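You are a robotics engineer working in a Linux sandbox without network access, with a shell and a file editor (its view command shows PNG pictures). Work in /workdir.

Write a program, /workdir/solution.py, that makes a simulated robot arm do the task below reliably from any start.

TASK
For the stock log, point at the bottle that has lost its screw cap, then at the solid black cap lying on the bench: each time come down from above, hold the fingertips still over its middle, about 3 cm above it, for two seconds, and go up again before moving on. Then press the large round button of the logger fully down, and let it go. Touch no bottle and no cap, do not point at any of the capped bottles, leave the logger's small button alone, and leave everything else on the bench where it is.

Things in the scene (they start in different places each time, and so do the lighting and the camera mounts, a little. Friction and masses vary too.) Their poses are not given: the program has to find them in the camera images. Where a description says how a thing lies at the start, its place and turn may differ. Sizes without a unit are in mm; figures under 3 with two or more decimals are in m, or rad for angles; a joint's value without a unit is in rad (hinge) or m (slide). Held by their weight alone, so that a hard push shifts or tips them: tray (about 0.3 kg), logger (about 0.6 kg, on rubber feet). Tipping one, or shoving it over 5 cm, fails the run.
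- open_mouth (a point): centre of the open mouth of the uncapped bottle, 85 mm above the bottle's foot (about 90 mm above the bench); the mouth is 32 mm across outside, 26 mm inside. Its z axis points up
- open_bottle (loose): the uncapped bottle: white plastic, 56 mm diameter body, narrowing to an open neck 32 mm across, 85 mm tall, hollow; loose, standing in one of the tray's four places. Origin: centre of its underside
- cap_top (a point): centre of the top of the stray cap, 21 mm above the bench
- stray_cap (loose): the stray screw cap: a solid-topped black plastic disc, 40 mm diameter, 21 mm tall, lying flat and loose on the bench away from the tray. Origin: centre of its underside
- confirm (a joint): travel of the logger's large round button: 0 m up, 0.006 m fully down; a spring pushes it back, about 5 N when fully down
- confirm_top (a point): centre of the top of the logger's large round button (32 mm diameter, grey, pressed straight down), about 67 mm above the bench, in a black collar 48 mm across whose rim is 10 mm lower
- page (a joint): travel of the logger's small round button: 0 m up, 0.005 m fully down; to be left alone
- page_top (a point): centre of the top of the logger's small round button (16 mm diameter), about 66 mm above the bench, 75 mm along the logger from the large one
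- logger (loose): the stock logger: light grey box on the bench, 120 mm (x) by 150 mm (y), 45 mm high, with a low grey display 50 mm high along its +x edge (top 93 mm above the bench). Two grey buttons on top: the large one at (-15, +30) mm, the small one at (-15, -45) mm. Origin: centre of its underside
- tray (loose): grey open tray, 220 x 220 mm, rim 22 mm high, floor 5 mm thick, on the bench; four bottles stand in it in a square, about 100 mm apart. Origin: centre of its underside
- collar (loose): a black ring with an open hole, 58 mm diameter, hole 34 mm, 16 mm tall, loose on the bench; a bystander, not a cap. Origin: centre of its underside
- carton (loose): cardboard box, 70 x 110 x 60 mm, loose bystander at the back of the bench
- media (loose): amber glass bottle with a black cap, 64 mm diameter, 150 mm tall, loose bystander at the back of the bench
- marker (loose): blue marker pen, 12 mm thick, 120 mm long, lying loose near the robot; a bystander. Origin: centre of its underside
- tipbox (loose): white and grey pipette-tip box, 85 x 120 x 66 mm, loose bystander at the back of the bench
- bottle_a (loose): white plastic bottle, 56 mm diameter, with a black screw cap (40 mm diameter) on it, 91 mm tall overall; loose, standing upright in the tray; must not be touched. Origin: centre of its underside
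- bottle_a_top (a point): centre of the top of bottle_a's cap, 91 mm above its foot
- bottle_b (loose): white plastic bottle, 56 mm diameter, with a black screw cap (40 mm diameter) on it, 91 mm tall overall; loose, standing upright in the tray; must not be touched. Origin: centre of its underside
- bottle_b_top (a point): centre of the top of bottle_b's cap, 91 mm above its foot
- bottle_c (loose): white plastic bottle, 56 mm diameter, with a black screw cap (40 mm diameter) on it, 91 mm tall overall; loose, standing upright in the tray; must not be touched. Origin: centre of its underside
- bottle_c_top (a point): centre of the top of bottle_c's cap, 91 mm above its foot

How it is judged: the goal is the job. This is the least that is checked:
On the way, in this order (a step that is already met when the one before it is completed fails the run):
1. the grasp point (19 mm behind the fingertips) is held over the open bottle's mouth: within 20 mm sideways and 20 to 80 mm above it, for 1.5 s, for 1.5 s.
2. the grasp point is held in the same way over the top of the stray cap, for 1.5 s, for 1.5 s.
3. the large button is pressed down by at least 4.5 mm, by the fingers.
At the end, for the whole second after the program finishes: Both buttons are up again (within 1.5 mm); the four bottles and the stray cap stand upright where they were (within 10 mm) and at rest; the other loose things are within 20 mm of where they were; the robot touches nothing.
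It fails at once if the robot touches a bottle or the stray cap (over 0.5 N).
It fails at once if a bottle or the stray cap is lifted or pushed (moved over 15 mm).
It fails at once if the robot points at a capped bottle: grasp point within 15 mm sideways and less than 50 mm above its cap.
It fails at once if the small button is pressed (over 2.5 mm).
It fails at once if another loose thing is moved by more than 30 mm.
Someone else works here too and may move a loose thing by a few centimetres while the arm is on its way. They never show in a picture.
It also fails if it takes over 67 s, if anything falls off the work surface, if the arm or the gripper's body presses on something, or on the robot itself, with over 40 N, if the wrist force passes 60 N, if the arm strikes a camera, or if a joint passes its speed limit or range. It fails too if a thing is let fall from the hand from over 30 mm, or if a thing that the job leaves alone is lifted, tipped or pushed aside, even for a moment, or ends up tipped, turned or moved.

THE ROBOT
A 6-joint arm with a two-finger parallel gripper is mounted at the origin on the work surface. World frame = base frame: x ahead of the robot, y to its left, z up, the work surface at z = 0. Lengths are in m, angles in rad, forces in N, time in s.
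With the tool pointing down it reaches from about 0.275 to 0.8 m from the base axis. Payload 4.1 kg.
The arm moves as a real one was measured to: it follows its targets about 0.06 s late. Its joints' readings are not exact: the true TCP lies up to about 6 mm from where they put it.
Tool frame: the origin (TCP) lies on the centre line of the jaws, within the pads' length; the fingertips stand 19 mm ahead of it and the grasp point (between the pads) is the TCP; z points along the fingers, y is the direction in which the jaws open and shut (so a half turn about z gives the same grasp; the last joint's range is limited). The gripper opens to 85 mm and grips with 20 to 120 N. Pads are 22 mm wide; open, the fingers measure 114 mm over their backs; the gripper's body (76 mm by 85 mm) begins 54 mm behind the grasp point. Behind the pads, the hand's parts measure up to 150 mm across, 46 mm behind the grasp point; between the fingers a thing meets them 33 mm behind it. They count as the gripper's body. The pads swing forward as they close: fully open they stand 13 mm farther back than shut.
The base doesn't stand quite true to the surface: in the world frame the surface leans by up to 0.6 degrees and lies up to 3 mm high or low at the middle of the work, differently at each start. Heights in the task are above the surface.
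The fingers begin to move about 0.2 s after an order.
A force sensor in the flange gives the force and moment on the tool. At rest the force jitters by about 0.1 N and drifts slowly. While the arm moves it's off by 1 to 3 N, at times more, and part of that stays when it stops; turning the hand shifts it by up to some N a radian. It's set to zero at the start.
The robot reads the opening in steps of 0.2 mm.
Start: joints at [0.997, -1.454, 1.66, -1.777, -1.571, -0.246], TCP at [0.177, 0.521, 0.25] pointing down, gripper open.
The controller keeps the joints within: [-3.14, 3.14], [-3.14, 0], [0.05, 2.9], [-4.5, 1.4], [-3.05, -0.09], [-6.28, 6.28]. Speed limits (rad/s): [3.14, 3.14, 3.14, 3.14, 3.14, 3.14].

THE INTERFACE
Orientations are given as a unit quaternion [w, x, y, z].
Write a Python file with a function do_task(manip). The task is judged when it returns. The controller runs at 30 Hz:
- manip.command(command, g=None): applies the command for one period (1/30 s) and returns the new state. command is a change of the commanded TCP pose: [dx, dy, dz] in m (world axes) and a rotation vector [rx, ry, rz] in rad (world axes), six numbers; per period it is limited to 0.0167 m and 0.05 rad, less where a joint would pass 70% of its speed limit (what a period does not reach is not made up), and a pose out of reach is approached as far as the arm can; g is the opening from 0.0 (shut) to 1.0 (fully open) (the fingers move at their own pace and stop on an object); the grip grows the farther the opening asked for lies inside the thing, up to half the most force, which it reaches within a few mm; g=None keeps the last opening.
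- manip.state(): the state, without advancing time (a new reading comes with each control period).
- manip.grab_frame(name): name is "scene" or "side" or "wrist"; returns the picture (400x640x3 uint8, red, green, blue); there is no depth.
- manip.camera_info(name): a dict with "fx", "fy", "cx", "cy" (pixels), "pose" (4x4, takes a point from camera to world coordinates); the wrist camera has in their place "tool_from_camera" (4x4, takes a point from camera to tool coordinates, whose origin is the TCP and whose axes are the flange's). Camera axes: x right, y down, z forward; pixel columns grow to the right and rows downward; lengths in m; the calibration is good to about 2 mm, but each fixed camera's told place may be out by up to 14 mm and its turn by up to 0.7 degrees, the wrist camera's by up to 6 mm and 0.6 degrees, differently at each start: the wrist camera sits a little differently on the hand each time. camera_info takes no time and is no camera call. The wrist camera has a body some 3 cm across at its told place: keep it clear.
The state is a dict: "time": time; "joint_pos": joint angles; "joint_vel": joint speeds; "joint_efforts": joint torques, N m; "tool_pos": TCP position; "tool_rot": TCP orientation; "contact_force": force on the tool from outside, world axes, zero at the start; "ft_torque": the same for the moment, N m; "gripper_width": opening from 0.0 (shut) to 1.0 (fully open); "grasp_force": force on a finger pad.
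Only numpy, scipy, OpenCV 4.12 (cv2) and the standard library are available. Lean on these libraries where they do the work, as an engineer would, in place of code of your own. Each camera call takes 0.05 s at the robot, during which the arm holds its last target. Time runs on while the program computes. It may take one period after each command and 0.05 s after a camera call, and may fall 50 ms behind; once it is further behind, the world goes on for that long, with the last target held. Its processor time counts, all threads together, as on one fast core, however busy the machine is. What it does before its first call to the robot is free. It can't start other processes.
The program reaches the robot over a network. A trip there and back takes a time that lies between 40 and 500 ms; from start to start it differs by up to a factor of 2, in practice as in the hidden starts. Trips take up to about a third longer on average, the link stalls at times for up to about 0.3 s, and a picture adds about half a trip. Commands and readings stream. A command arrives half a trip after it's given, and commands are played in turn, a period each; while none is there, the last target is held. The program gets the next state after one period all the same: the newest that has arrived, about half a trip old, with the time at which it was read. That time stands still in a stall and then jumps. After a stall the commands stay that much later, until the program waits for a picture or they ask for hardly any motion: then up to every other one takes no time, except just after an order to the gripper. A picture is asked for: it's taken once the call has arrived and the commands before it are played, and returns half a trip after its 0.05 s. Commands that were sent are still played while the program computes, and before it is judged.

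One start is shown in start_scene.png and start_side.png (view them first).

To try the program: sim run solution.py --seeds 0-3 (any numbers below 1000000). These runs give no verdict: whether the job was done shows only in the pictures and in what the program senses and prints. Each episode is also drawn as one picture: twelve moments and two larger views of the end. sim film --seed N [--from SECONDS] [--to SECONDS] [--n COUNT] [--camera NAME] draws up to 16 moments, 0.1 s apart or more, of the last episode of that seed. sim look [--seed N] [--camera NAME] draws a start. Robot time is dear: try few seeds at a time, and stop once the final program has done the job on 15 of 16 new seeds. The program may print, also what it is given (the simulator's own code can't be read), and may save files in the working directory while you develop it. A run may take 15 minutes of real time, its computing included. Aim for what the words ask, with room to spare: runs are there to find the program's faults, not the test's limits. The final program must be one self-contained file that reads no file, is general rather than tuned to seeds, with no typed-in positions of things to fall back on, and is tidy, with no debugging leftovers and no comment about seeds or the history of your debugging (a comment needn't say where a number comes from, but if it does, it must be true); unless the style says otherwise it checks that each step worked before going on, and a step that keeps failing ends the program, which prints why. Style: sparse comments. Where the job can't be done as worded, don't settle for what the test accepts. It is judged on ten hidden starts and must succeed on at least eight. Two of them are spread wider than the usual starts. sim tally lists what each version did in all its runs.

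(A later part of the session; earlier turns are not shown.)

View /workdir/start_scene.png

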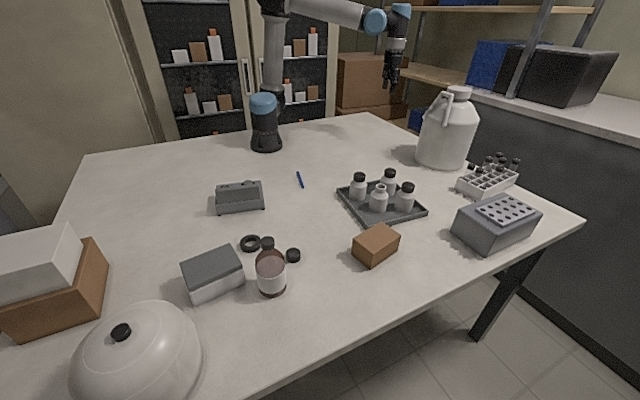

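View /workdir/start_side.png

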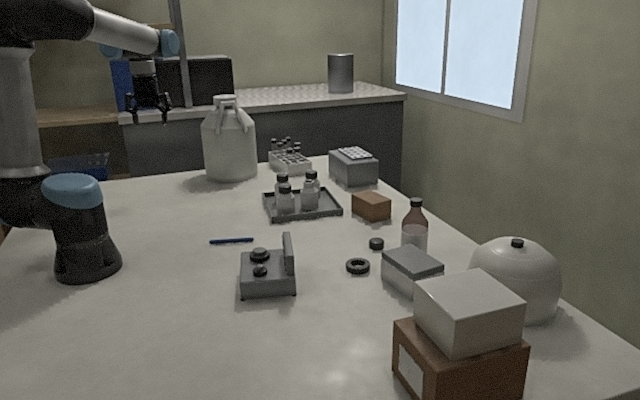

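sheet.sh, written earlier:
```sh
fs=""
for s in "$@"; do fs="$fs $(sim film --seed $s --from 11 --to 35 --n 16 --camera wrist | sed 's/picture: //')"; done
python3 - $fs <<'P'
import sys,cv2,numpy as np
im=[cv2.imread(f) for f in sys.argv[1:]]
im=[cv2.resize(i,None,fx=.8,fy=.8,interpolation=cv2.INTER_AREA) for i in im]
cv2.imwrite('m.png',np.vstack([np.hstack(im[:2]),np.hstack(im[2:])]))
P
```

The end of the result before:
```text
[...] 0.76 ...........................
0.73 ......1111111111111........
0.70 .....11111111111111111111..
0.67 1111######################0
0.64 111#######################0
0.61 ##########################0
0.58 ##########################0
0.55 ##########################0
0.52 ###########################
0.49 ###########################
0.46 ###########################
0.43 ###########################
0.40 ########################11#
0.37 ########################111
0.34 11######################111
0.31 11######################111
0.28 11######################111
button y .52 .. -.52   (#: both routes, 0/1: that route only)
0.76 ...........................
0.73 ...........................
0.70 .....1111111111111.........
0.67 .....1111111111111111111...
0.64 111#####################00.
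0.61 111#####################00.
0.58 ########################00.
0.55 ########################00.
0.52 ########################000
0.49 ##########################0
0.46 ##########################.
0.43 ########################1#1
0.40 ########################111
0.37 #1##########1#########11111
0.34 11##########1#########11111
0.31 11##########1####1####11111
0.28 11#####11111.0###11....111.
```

```bash
cd /workdir; bash dev/sheet.sh 104 105 106 107; cp m.png m1.png; sim run solution.py --seeds 108-111; bash dev/sheet.sh 108 109 110 111
```

View /workdir/m1.png

View /workdir/m.png

```text
seed 108: ran (35.68 s, 1.43 s of it while the program computed)
  peaks (forces smoothed over 0.04 s; joint_speed as a share of its limit): {'wrist_N': 23.57, 'joint_speed': 0.32}; upsets: ['logger was moved 27 mm at 19.0 s']
  printed:
    pointed at the open bottle at [0.4729 0.1684 0.0943]
    pointed at the stray cap at [ 0.6806 -0.0463  0.022 ]
    pressed the large button at [ 0.4288 -0.1333  0.0685] down to 0.0623
seed 109: ran (35.98 s, 1.53 s of it while the program computed)
  peaks (forces smoothed over 0.04 s; joint_speed as a share of its limit): {'wrist_N': 17.55, 'joint_speed': 0.24}
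  printed:
    pointed at the open bottle at [0.5173 0.3143 0.0895]
    pointed at the stray cap at [ 0.6879 -0.005   0.0224]
    pressed the large button at [ 0.5772 -0.1905  0.0717] down to 0.0665
seed 110: ran (37.45 s, 1.43 s of it while the program computed)
  peaks (forces smoothed over 0.04 s; joint_speed as a share of its limit): {'wrist_N': 25.01, 'joint_speed': 0.26}
  printed:
    pointed at the open bottle at [0.4929 0.3963 0.0911]
    pointed at the stray cap at [ 0.5287 -0.2811  0.0184]
    pressed the large button at [ 0.422  -0.1419  0.0665] down to 0.0605
seed 111: ran (35.19 s, 1.36 s of it while the program computed)
  peaks (forces smoothed over 0.04 s; joint_speed as a share of its limit): {'wrist_N': 28.1, 'joint_speed': 0.31}
  printed:
    pointed at the open bottle at [0.4772 0.0487 0.0934]
    pointed at the stray cap at [ 0.5973 -0.2561  0.0235]
    pressed the large button at [ 0.4084 -0.1416  0.0704] down to 0.0647
seed 108 drawn, picture: /workdir/pics/film_22_108.png
seed 109 drawn, picture: /workdir/pics/film_22_109.png
seed 110 drawn, picture: /workdir/pics/film_22_110.png
seed 111 drawn, picture: /workdir/pics/film_22_111.png
4 run
```

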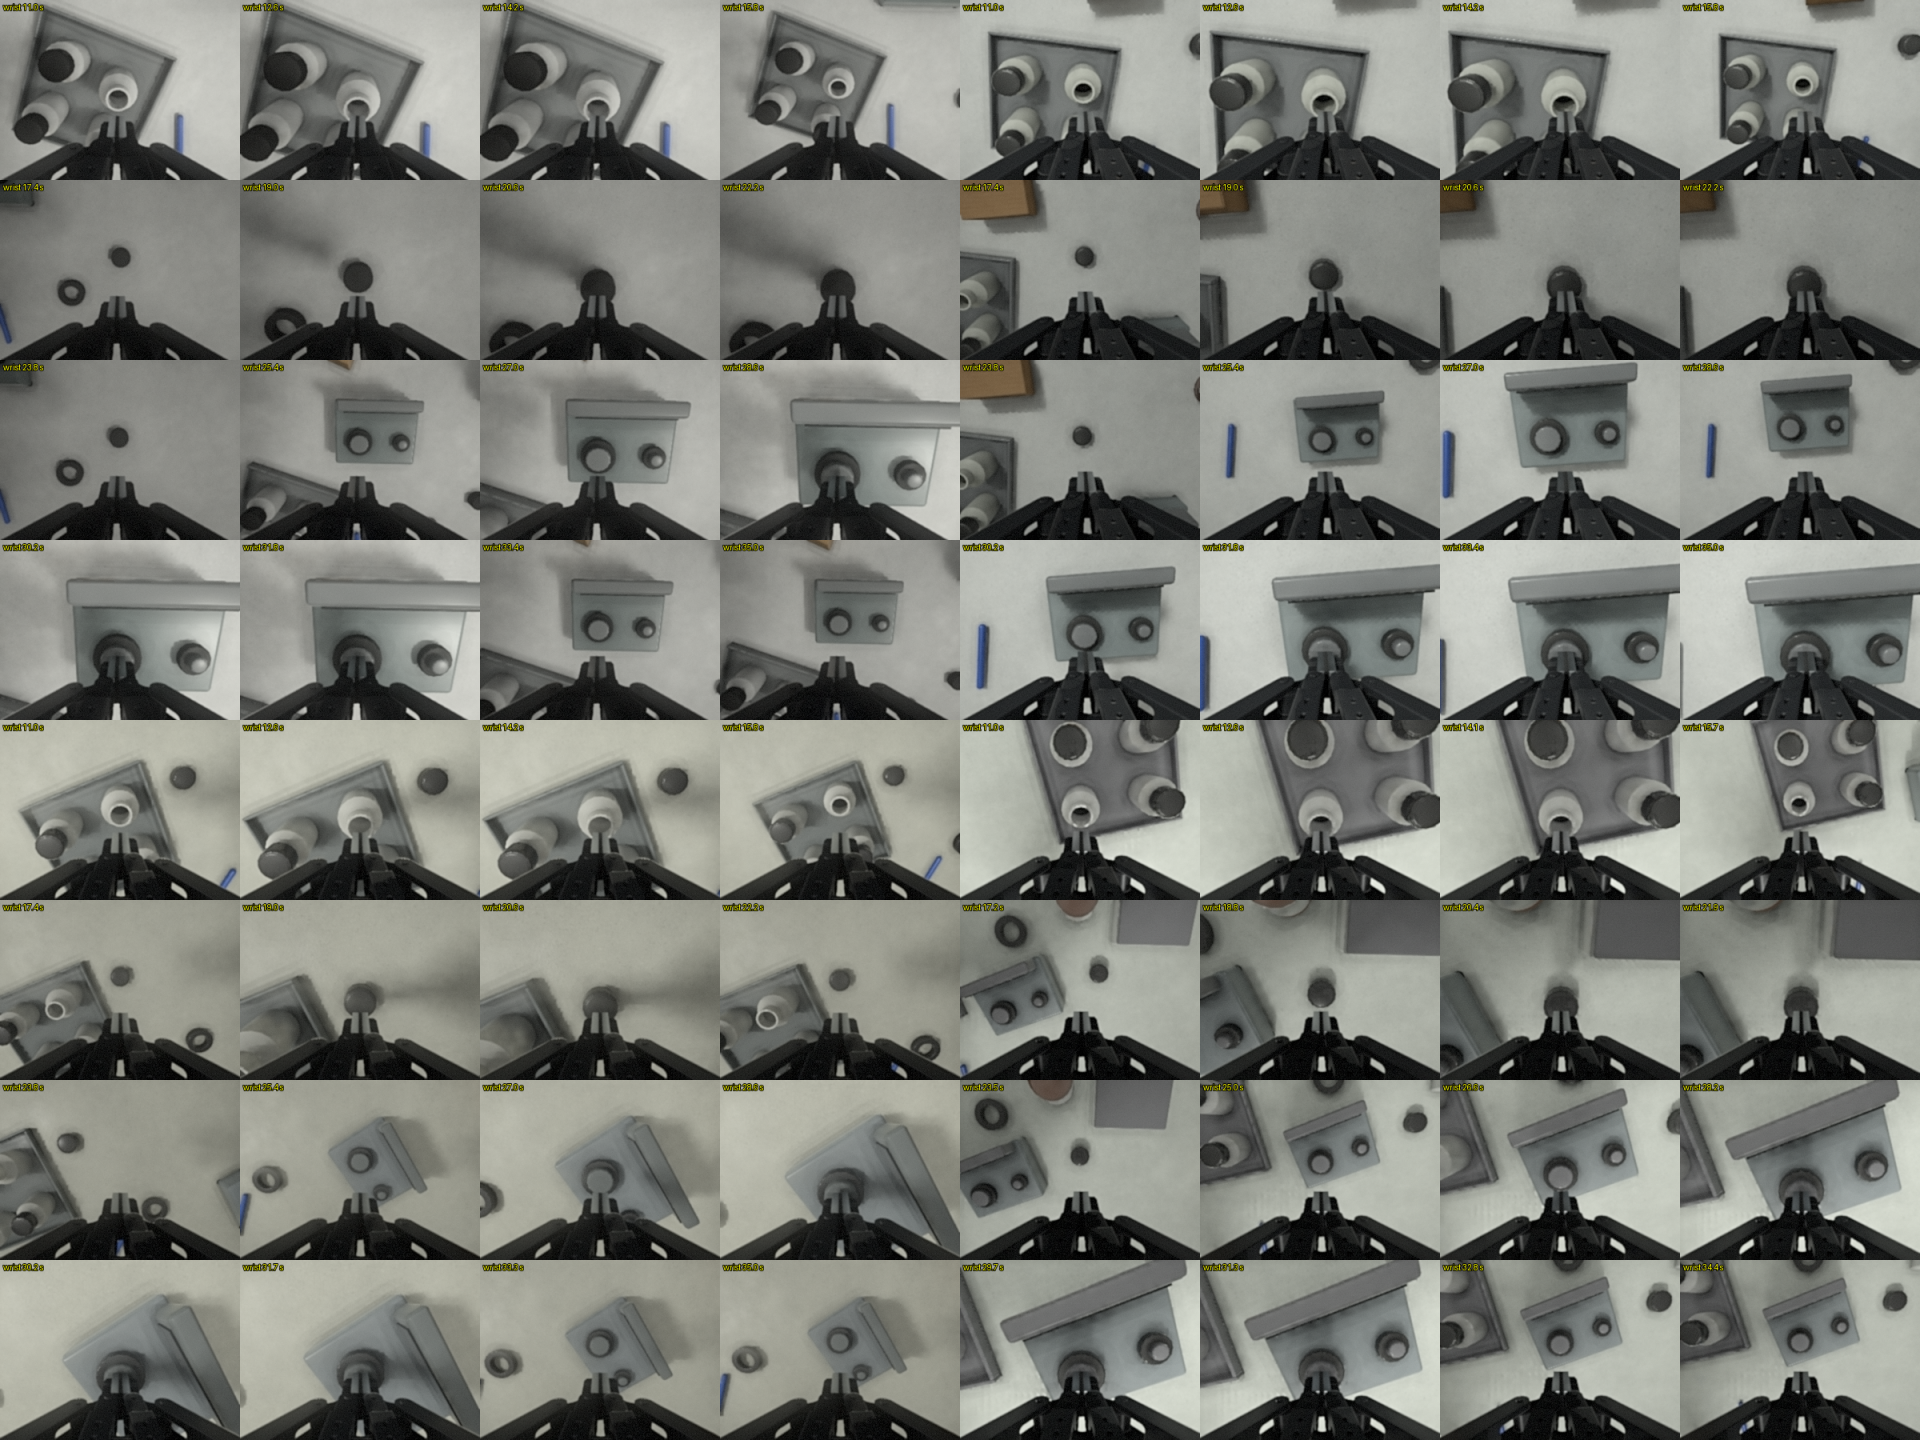

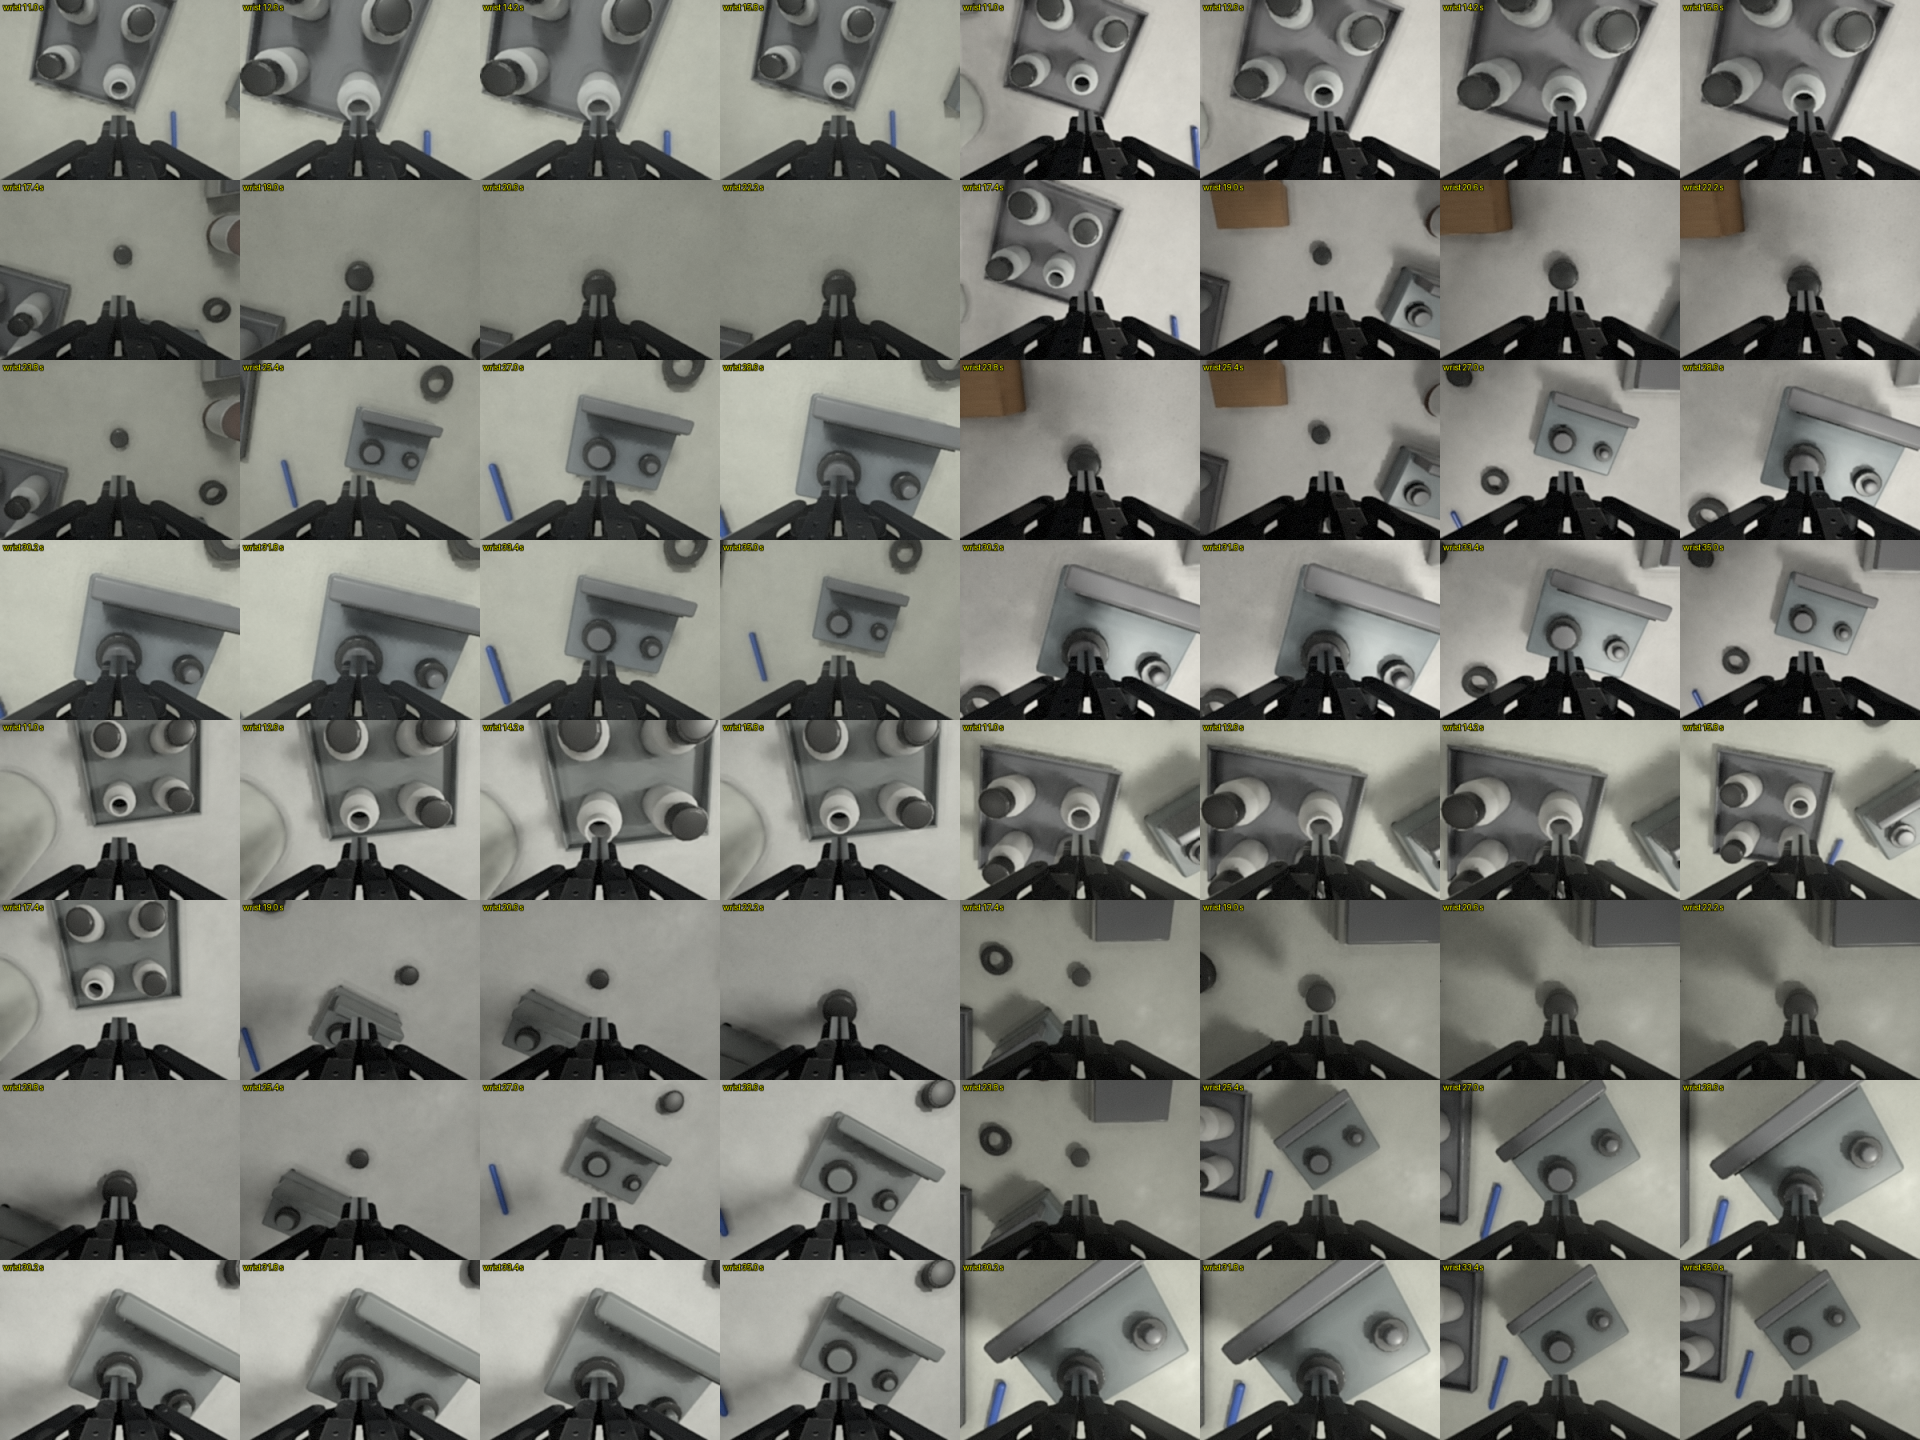

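```bash
cd /workdir; sim run solution.py --seeds 112-115; bash dev/sheet.sh 112 113 114 115; sim film --seed 113 --from 11.5 --to 17 --n 12 --camera side; sim tally
```

View /workdir/m.png

```bash
cd /workdir; cat solution.py; awk 'length>115' solution.py
```

```text
seed 112: ran (35.38 s, 1.45 s of it while the program computed)
  peaks (forces smoothed over 0.04 s; joint_speed as a share of its limit): {'wrist_N': 16.34, 'joint_speed': 0.27}
  printed:
    pointed at the open bottle at [0.4776 0.2255 0.0866]
    pointed at the stray cap at [ 0.5285 -0.0603  0.0162]
    pressed the large button at [ 0.6512 -0.0233  0.0666] down to 0.0602
seed 113: ran (34.93 s, 1.5 s of it while the program computed)
  peaks (forces smoothed over 0.04 s; joint_speed as a share of its limit): {'wrist_N': 19.09, 'joint_speed': 0.25}
  printed:
    pointed at the open bottle at [0.5002 0.0642 0.0919]
    pointed at the stray cap at [ 0.6417 -0.0378  0.0215]
    pressed the large button at [ 0.5314 -0.2873  0.0686] down to 0.0637
seed 114: ran (37.38 s, 1.38 s of it while the program computed)
  peaks (forces smoothed over 0.04 s; joint_speed as a share of its limit): {'wrist_N': 15.95, 'joint_speed': 0.29}
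  printed:
    pointed at the open bottle at [0.4733 0.2452 0.0869]
    pointed at the stray cap at [ 0.4366 -0.3249  0.0179]
    pressed the large button at [ 0.6596 -0.0504  0.0681] down to 0.0614
seed 115: ran (36.09 s, 1.51 s of it while the program computed)
  peaks (forces smoothed over 0.04 s; joint_speed as a share of its limit): {'wrist_N': 23.83, 'joint_speed': 0.28}
  printed:
    pointed at the open bottle at [0.4125 0.2944 0.0903]
    pointed at the stray cap at [ 0.4841 -0.398   0.0194]
    pressed the large button at [ 0.4604 -0.0921  0.0681] down to 0.0615
seed 112 drawn, picture: /workdir/pics/film_26_112.png
seed 113 drawn, picture: /workdir/pics/film_26_113.png
seed 114 drawn, picture: /workdir/pics/film_26_114.png
seed 115 drawn, picture: /workdir/pics/film_26_115.png
4 run
picture: /workdir/pics/part_17_113.png
version 1, dev/p0.py: 1 runs, on seeds 0; peak wrist force 0 N, highest fall 0 mm, largest shift of a thing to be left alone 0 mm
version 2, dev/p1.py: 3 runs, on seeds 0-2; peak wrist force 4 N, highest fall 0 mm, largest shift of a thing to be left alone 0 mm
version 3, dev/p2.py: 1 runs, on seeds 0; peak wrist force 17 N, highest fall 0 mm, largest shift of a thing to be left alone 0 mm
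version 4, dev/run.py: 4 runs, on seeds 1-4; peak wrist force 23 N, highest fall 0 mm, largest shift of a thing to be left alone 0 mm
version 5, dev/fault.py: 1 runs, on seeds 5; peak wrist force 20 N, highest fall 0 mm, largest shift of a thing to be left alone 0 mm
version 6, solution.py as it stands: 16 runs, on seeds 100-115; peak wrist force 28 N, highest fall 0 mm, largest shift of a thing to be left alone 0 mm
```

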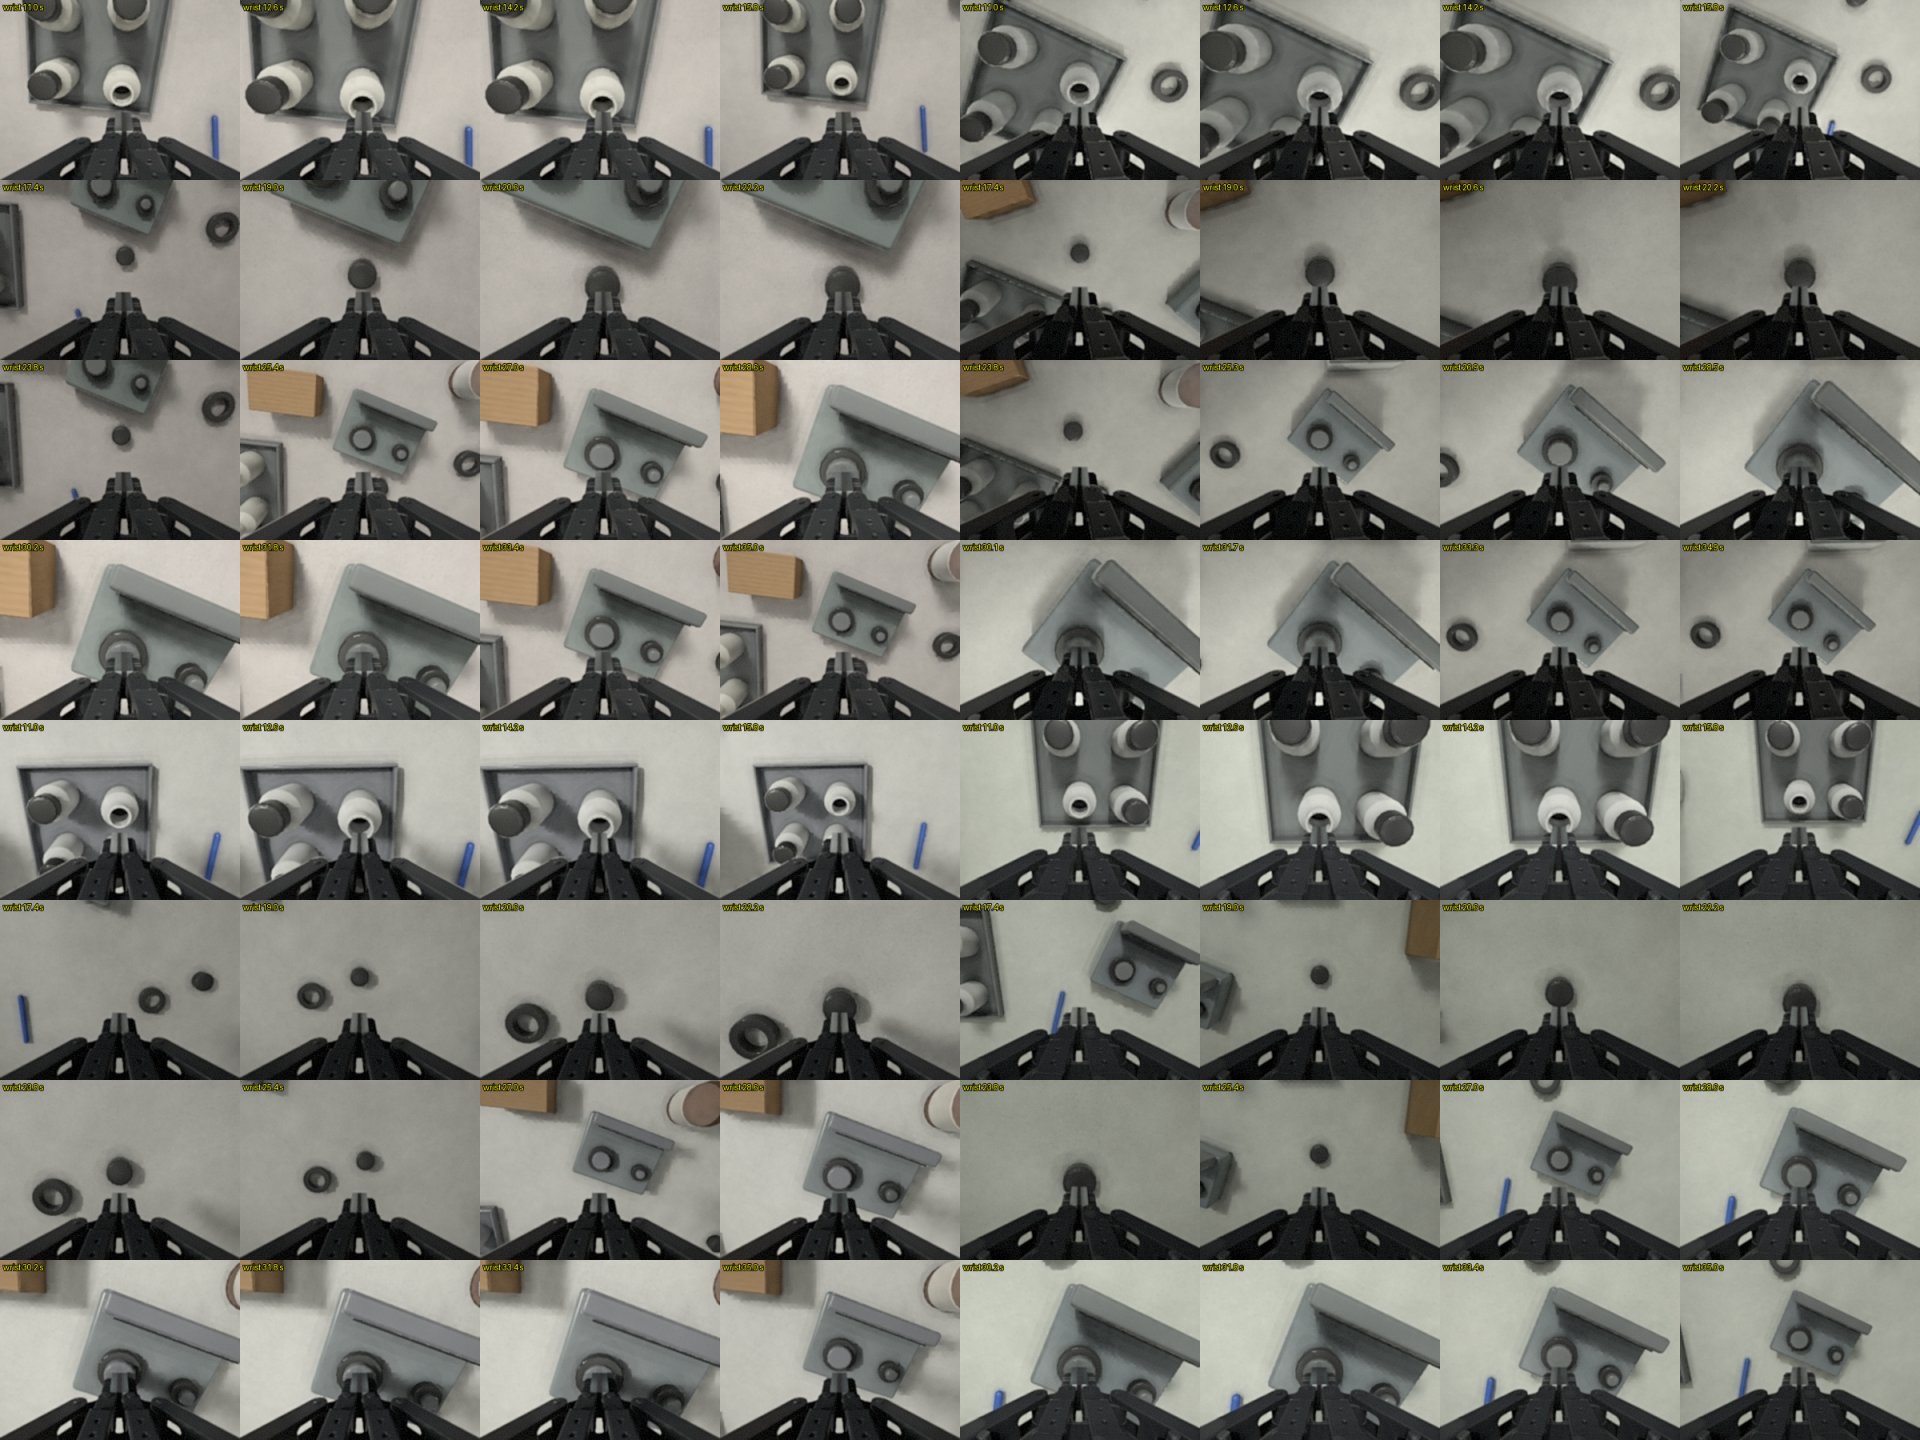

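```text
"""Point at the uncapped bottle and the stray cap, then press the logger's large button.

Everything is found with the wrist camera, by fitting circles of known size to its pictures.
"""
from collections import namedtuple

import cv2
import numpy as np
from scipy.ndimage import map_coordinates, maximum_filter
from scipy.optimize import brute, fmin, least_squares
from scipy.spatial.transform import Rotation

cv2.setNumThreads(1)

MM = 0.001
RATE = 30
UP = np.array([0.0, 0.0, 1.0])
DOWN = Rotation.from_euler("x", np.pi)
TRIES = 3

TIP = 19 * MM
OPEN_TIP_CORNER = np.array([8, 43, 6]) * MM

SURVEY_HEIGHT = 0.38
SURVEY_ROUTES = [[(0.48, 0.33), (0.55, 0.12), (0.49, -0.09), (0.54, -0.29)],
                 [(0.40, -0.30), (0.40, 0.0), (0.38, 0.30), (0.54, 0.28), (0.61, 0.04), (0.58, -0.20)]]
TRAVEL_HEIGHT = 0.23
STAND_OFF = 65 * MM
POINT_GAP = 30 * MM
POINT_TIME = 2.0
ON_TARGET = 6 * MM

BUTTON_SPACING = 75 * MM
BUTTON_TRAVEL = 6 * MM
HEIGHT_DOUBT = 9 * MM
BOTTOMED_FORCE = 10.0

# A circular edge `drop` below a thing's top. `sign` is +1 where the picture brightens outwards;
# `side` keeps only the half facing the camera (+1), the half turned away (-1), or both (0).
Edge = namedtuple("Edge", "radius drop sign side")
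Shape = namedtuple("Shape", "name height contrast edges")
# `support` is the share of a shape's outline that the picture confirms.
Sighting = namedtuple("Sighting", "pos support")

# Radii are those of the outlines as the camera shows them, a little smaller than the things' own.
MOUTH = Shape("open bottle", 90 * MM, 0.025, (Edge(12.7 * MM, 0, 1, 0), Edge(15.7 * MM, 0, -1, 0)))
CAP = Shape("stray cap", 21 * MM, 0.045, (Edge(18.85 * MM, 0, 1, -1), Edge(18.85 * MM, 21 * MM, 1, 1)))
BUTTON = Shape("large button", 67 * MM, 0.025, (Edge(15.15 * MM, 0, -1, 0), Edge(23.1 * MM, 10 * MM, 1, -1),
                                                Edge(23.3 * MM, 22 * MM, 1, 1)))
SMALL_BUTTON = Shape("small button", 66 * MM, 0.06, (Edge(7.7 * MM, 0, -1, 0),))


class TaskError(Exception):
    pass


def to_grey(rgb):
    return cv2.GaussianBlur(cv2.cvtColor(rgb, cv2.COLOR_RGB2GRAY).astype(np.float32), (0, 0), 0.7)


def edge_field(grey, floor):
    """Gradients, scaled so that every edge well above `floor` has about unit length."""
    gx, gy = (cv2.Sobel(grey, cv2.CV_32F, *order, scale=1 / 8) for order in ((1, 0), (0, 1)))
    length = np.sqrt(gx ** 2 + gy ** 2 + floor ** 2)
    return gx / length, gy / length


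def unit_circle(count):
    angle = np.linspace(0, 2 * np.pi, count, endpoint=False)
    return np.column_stack([np.cos(angle), np.sin(angle)])


def sideways(a, b):
    return np.linalg.norm(a[:2] - b[:2])


def at_height(pos, z):
    return np.array([pos[0], pos[1], z])


def refine_mount(pictures, intrinsics, mount):
    """Shift the told camera mount until the open fingertips' edges lie where the pictures show them."""
    gx, gy = edge_field(cv2.GaussianBlur(np.mean([to_grey(p) for p in pictures], axis=0), (0, 0), 0.8), 20)
    x, y, z = OPEN_TIP_CORNER
    inner = np.linspace([x - MM, y, z], [MM - x, y, z], 12)
    front = np.linspace([x, y + 0.5 * MM, z], [x, y + 6.5 * MM, z], 12)
    points = np.concatenate([inner, inner * [1, -1, 1], front, front * [1, -1, 1]])
    brighter = np.repeat([[-1, 0], [1, 0], [0, -1], [0, -1]], 12, axis=0)
    to_pixels = intrinsics @ mount[:3, :3].T

    def mismatch(shift):
        u, v, w = to_pixels @ (points - mount[:3, 3] - shift * MM).T
        seen = [map_coordinates(g, [v / w, u / w], order=1) for g in (gx, gy)]
        return -np.mean(np.sum(brighter.T * seen, axis=0))

    coarse = brute(mismatch, [slice(-8, 8.1, 1), slice(-8, 8.1, 1), slice(-6, 6.1, 3)], finish=None)
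    shift = fmin(mismatch, coarse, initial_simplex=coarse + np.eye(4, 3), xtol=0.05, disp=False)
    if mismatch(shift) > -0.2:
        print("fingertips not seen clearly: keeping the told camera mount")
        return mount
    refined = mount.copy()
    refined[:3, 3] += shift * MM
    return refined


class View:
    """A picture together with the camera pose it was taken from."""

    def __init__(self, rgb, intrinsics, pose):
        self.grey = to_grey(rgb)
        self.redness = (rgb[..., 0] - rgb[..., 2].astype(np.float32)) / (self.grey + 12)
        self.eye = pose[:3, 3]
        self.focal = intrinsics[0, 0]
        self.to_pixels = intrinsics @ pose[:3, :3].T

    def sample(self, image, xy, z):
        """Values of `image` at the points `xy` of the level plane `z`; NaN outside the picture."""
        points = np.concatenate([xy, np.full(xy.shape[:-1] + (1,), z)], axis=-1)
        u, v, w = np.moveaxis((points - self.eye) @ self.to_pixels.T, -1, 0)
        return map_coordinates(image, [v / w, u / w], output=float, order=1, cval=np.nan)

    def along_ray(self, points, z):
        """Where the lines of sight through `points` meet the level plane `z`."""
        rays = points - self.eye
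        return self.eye + rays * (z - self.eye[2]) / rays[..., 2:]

    def level(self, image, pos, radii, percentile=50):
        """A percentile of `image` over circles around `pos`."""
        values = self.sample(image, pos[:2] + np.multiply.outer(radii, unit_circle(32)) * MM, pos[2])
        return np.nanpercentile(values, percentile) if np.isfinite(values).any() else np.nan

    def candidates(self, shape, centre, reach, count):
        """Places within `reach` of `centre` where the shape's top circles show best."""
        corner = centre[:2] - reach - 30 * MM
        size = int(2 * (reach + 30 * MM) / MM)
        grid = np.column_stack([[MM, 0, 0], [0, MM, 0], at_height(corner, shape.height) - self.eye])
        plan = cv2.warpPerspective(self.grey, self.to_pixels @ grid, (size, size),
                                   flags=cv2.INTER_LINEAR | cv2.WARP_INVERSE_MAP,
                                   borderMode=cv2.BORDER_REPLICATE)
        gx, gy = edge_field(np.log(plan + 12), 0.025)
        y, x = np.mgrid[-24:25, -24:25]
        radius = np.maximum(np.hypot(x, y), 1)
        rings = [(e.sign, np.exp(-(radius - e.radius / MM) ** 2)) for e in shape.edges if e.drop == 0]
        kernel = np.mean([sign * ring / ring.sum() for sign, ring in rings], axis=0) / radius
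        score = cv2.filter2D(gx, -1, kernel * x) + cv2.filter2D(gy, -1, kernel * y)
        rows, cols = np.nonzero((score == maximum_filter(score, 15)) & (score > 0.3))
        places = corner + MM * np.column_stack([cols, rows])[np.argsort(-score[rows, cols])]
        return places[np.linalg.norm(places - centre[:2], axis=1) < reach][:count]

    def trace(self, edge, pos, window, contrast):
        """Points on the strongest step near `edge`, and how many were looked for."""
        outward = unit_circle(48)
        if edge.side:
            outward = outward[edge.side * outward @ (self.eye - pos)[:2] >= 0]
        z = pos[2] - edge.drop
        radii = edge.radius + np.arange(-window, window, 0.1 * MM)
        rays = pos[:2] + outward[:, None] * radii[:, None]
        outer, inner = (self.sample(self.grey, rays + outward[:, None] * d, z) for d in (MM / 2, -MM / 2))
        slope = np.nan_to_num(edge.sign * (outer - inner) / (outer.mean(axis=1, keepdims=True) + 12))
        best = slope.argmax(axis=1)
        found = (slope.max(axis=1) > contrast) & (best > 0) & (best < len(radii) - 1)
        points = rays[np.arange(len(rays)), best][found]
        return np.column_stack([points, np.full(len(points), z)]), len(rays)

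    def fit(self, shape, xy):
        """Fit the shape's edges near `xy`; their apparent size refines the height."""
        pixel = (self.eye[2] - shape.height) / self.focal
        slack = np.array([np.inf, np.inf, 14 * MM])
        pos = start = at_height(xy, shape.height)

        def misses(guess):
            out = []
            for edge, (points, _) in zip(shape.edges, traces):
                hits = self.along_ray(points, guess[2] - edge.drop)
                out.append(np.linalg.norm(hits[:, :2] - guess[:2], axis=1) - edge.radius)
            return np.concatenate(out) / pixel

        for window in (5 * MM, 3 * MM, 2 * MM):
            traces = [self.trace(edge, pos, window, shape.contrast) for edge in shape.edges]
            pos = least_squares(lambda p: np.r_[misses(p), (p[2] - shape.height) / slack[2]], pos,
                                bounds=(start - slack, start + slack), loss="cauchy", f_scale=0.8,
                                x_scale=MM, max_nfev=8).x
        return Sighting(pos, np.sum(np.abs(misses(pos)) < 1.2) / sum(count for _, count in traces))

    def plausible(self, shape, pos):
        """Tell a target from things with a like outline by its shading and its surroundings."""
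        bench = np.percentile(self.grey[::4, ::4], 70)
        if shape is MOUTH:
            rim = self.level(self.grey, pos, [14.2], 45)
            return rim > 0.7 * bench and rim > 1.1 * self.level(self.grey, pos, [3, 6, 9])
        if shape is CAP:
            around = self.level(self.grey, pos, [28, 32, 36], 60)
            amber = self.level(self.redness, pos, [28, 32, 36]) - np.median(self.redness[::4, ::4])
            dark = self.level(self.grey, pos, [17], 30) < 0.85 * around
            return (dark and around > 0.6 * bench and amber < 0.15
                    and not self.small_button_at(self.along_ray(pos, SMALL_BUTTON.height), 0, 15 * MM))
        return self.level(self.grey, pos, [4, 8, 12]) > 1.1 * self.level(self.grey, pos, [18], 30)

    def small_button_at(self, pos, distance, slack):
        return any(sideways(xy, pos) >= distance - slack and self.fit(SMALL_BUTTON, xy).support > 0.6
                   for xy in self.candidates(SMALL_BUTTON, pos, distance + slack, 5))

    def find(self, shape, centre, reach, min_support, height=None):
        """Sightings within `reach` of `centre`, best first; `height` overrules the fitted one."""
        found = []
        for xy in self.candidates(shape, centre, reach + 10 * MM, 6):
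            pos, support = self.fit(shape, xy)
            if support >= min_support and self.plausible(shape, pos):
                found.append(Sighting(pos if height is None else self.along_ray(pos, height), support))
        return sorted((s for s in found if sideways(s.pos, centre) < reach), key=lambda s: -s.support)


class Arm:
    """Smooth straight moves with the tool pointing down, each checked for arrival."""

    def __init__(self, manip):
        self.manip = manip
        self.state = manip.state()
        self.target, self.target_rot = self.measured()

    def measured(self):
        return np.array(self.state["tool_pos"]), Rotation.from_quat(np.roll(self.state["tool_rot"], -1))

    def step(self, shift=(0, 0, 0), turn=(0, 0, 0), opening=None):
        self.state = self.manip.command(np.r_[shift, turn], opening)
        self.target = self.target + shift
        self.target_rot = Rotation.from_rotvec(turn) * self.target_rot

    def wait(self, seconds):
        until = self.state["time"] + seconds
        while self.state["time"] < until:
            self.step()

    def arrived(self):
        for _ in range(int(1.5 * RATE)):
            pos, rot = self.measured()
            if (np.linalg.norm(pos - self.target) < 0.4 * MM and (rot * DOWN.inv()).magnitude() < 0.003
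                    and np.abs(self.state["joint_vel"]).max() < 0.015):
                return True
            self.step()
        return False

    def move(self, goal, speed=0.22):
        for _ in range(TRIES):
            shift, turn = goal - self.target, (DOWN * self.target_rot.inv()).as_rotvec()
            length = np.linalg.norm(shift)
            seconds = max(length / speed, np.sqrt(length / 0.18), np.linalg.norm(turn) / 0.7, 0.1)
            t = np.linspace(0, 1, int(np.ceil(seconds * RATE)) + 1)
            for share in np.diff(t ** 3 * (10 - 15 * t + 6 * t ** 2)):
                self.step(shift * share, turn * share)
            if self.arrived():
                return
            self.target, self.target_rot = self.measured()
        raise TaskError(f"the arm does not reach {np.round(goal, 3)}")

    def rise(self):
        if self.target[2] < TRAVEL_HEIGHT - MM:
            self.move(at_height(self.target, TRAVEL_HEIGHT))

    def shut(self):
        for _ in range(4 * RATE):
            self.step(opening=0.0)
            if self.state["gripper_width"] < 0.03:
                return
        raise TaskError("the gripper does not shut")

    def picture(self):
        """The wrist picture and the tool pose it was taken from."""
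        rgb = self.manip.grab_frame("wrist")
        self.state = self.manip.state()
        pos, rot = self.measured()
        pose = np.eye(4)
        pose[:3, :3], pose[:3, 3] = rot.as_matrix(), pos
        return rgb, pose

    def feel_down(self, lowest):
        """Creep down to a firm stop, or to `lowest`; returns the heights and upward forces on the way."""
        rest = []
        for _ in range(6):
            self.step()
            rest.append(self.state["contact_force"][2])
        record = []
        for _ in range(12 * RATE):
            z, force = self.state["tool_pos"][2], self.state["contact_force"][2] - np.median(rest)
            record.append((z, force))
            if force > BOTTOMED_FORCE or z < lowest:
                break
            # The target never leads the last reading by much, which caps the force however late that is.
            self.step(-UP * np.clip(self.target[2] - (z - 1.2 * MM), 0, 0.2 * MM))
        return np.transpose(record)


class Job:
    def __init__(self, manip):
        self.arm = Arm(manip)
        info = manip.camera_info("wrist")
        self.intrinsics = np.array([[info["fx"], 0, info["cx"]], [0, info["fy"], info["cy"]], [0, 0, 1]])
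        self.mount = np.array(info["tool_from_camera"])
        self.overviews = []

    def view(self, rgb, tool_pose):
        return View(rgb, self.intrinsics, tool_pose @ self.mount)

    def survey(self, route):
        self.arm.rise()
        self.overviews = []
        for stop in route:
            self.arm.move(at_height(stop, SURVEY_HEIGHT))
            self.overviews.append(self.arm.picture())

    def leads(self, shape):
        """Likely places of `shape` in the survey; those seen well in several pictures come first."""
        seen = []
        for rgb, tool_pose in self.overviews:
            view = self.view(rgb, tool_pose)
            seen += [s for s in view.find(shape, tool_pose[:3, 3], 0.3, 0.6, shape.height)
                     if 0.27 < np.linalg.norm(s.pos[:2]) < 0.76
                     and (shape is not BUTTON or view.small_button_at(s.pos, BUTTON_SPACING, 6 * MM))]
        seen.sort(key=lambda s: -s.support)
        groups = []
        for s in seen:
            if all(sideways(s.pos, group[0].pos) > 25 * MM for group in groups):
                groups.append([t for t in seen if sideways(t.pos, s.pos) <= 25 * MM])
        groups.sort(key=lambda group: -sum(s.support - 0.5 for s in group))
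        return [group[0].pos for group in groups]

    def look(self, shape, near, reach, min_support, height=None):
        found = self.view(*self.arm.picture()).find(shape, near, reach, min_support, height)
        return found[0].pos if found else None

    def locate(self, shape):
        """Find the target afresh from straight above, as it may have been moved since the survey."""
        for route in (None, *reversed(SURVEY_ROUTES)):
            if route:
                print(f"{shape.name} not found: surveying again")
                self.survey(route)
            for lead in self.leads(shape)[:2]:
                self.arm.move(at_height(lead, TRAVEL_HEIGHT))
                pos = self.look(shape, lead, 100 * MM, 0.58, shape.height)
                if pos is not None:
                    return pos
        raise TaskError(f"cannot find the {shape.name}")

    def approach(self, shape):
        """Come straight down to the stand-off and return the target as measured from there."""
        for _ in range(TRIES):
            rough = self.locate(shape)
            self.arm.move(at_height(rough, TRAVEL_HEIGHT))
            self.arm.move(rough + UP * (TIP + STAND_OFF))
            pos = self.look(shape, rough, 25 * MM, 0.5)
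            if pos is not None:
                self.arm.move(at_height(pos, self.arm.target[2]))
                return pos
            print(f"the {shape.name} is no longer under the fingers: going up to look again")
            self.arm.rise()
        raise TaskError(f"cannot get above the {shape.name}")

    def still_at(self, shape, pos):
        return self.look(shape, pos, ON_TARGET, 0.36, pos[2]) is not None

    def point_at(self, shape):
        for _ in range(TRIES):
            pos = self.approach(shape)
            self.arm.move(pos + UP * (TIP + POINT_GAP), speed=0.06)
            self.arm.wait(POINT_TIME)
            on_target = self.still_at(shape, pos)
            self.arm.rise()
            if on_target:
                print(f"pointed at the {shape.name} at {np.round(pos, 4)}")
                return
            print(f"the {shape.name} was not under the fingers at the end of the hold")
        raise TaskError(f"cannot hold the fingers over the {shape.name}")

    def press_button(self):
        for _ in range(TRIES):
            pos = self.approach(BUTTON)
            touch = pos + UP * TIP
            self.arm.move(touch + UP * HEIGHT_DOUBT, speed=0.06)
            heights, forces = self.arm.feel_down(touch[2] - BUTTON_TRAVEL - HEIGHT_DOUBT)
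            self.arm.wait(0.3)
            self.arm.move(touch + UP * STAND_OFF, speed=0.06)
            # A full press meets the spring's few newtons first and the end stop after that.
            spring = forces[np.abs(heights - heights[-1] - BUTTON_TRAVEL / 3) < 1.2 * MM]
            bottomed = forces[-1] > BOTTOMED_FORCE and spring.size > 0 and np.median(spring) > 1.5
            on_target = self.still_at(BUTTON, pos)
            self.arm.rise()
            if bottomed and on_target:
                print(f"pressed the large button at {np.round(pos, 4)} down to {heights[-1] - TIP:.4f}")
                return
            print("the press did not end on the large button's stop")
        raise TaskError("cannot press the large button fully down")

    def run(self):
        first, _ = self.arm.picture()
        self.survey(SURVEY_ROUTES[0])
        self.mount = refine_mount([first] + [rgb for rgb, _ in self.overviews], self.intrinsics, self.mount)
        self.arm.shut()
        self.point_at(MOUTH)
        self.point_at(CAP)
        self.press_button()


def do_task(manip):
    try:
        Job(manip).run()
    except TaskError as error:
        print(f"giving up: {error}")
```

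View /workdir/pics/part_17_113.png

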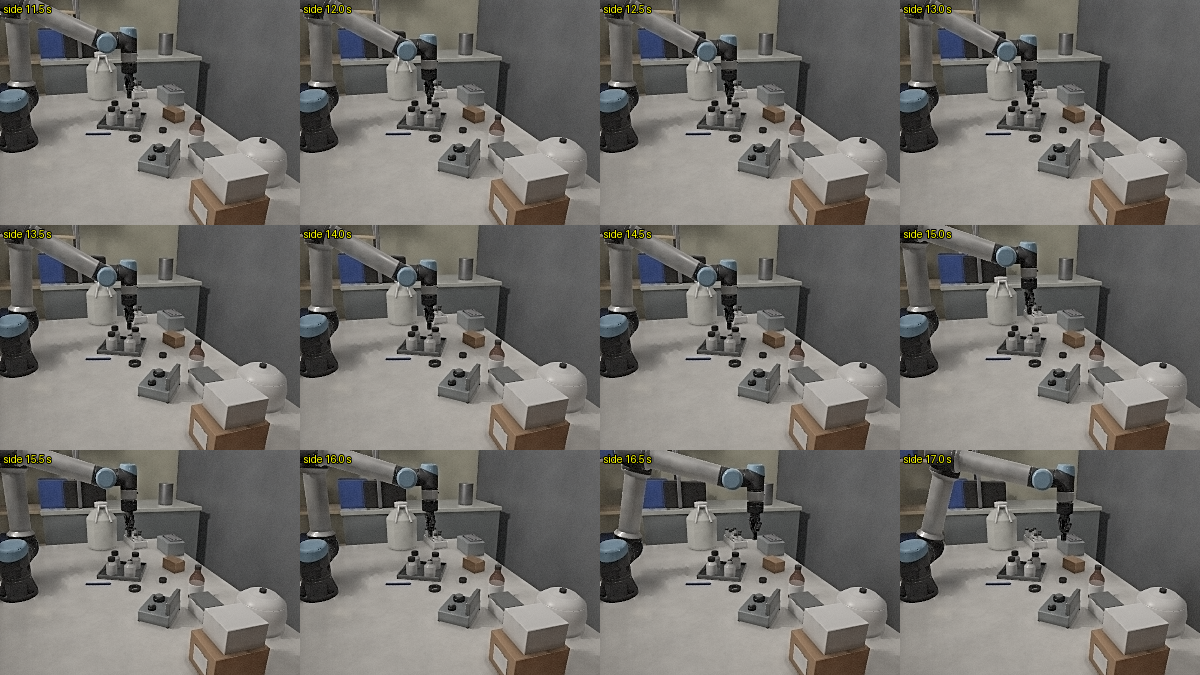

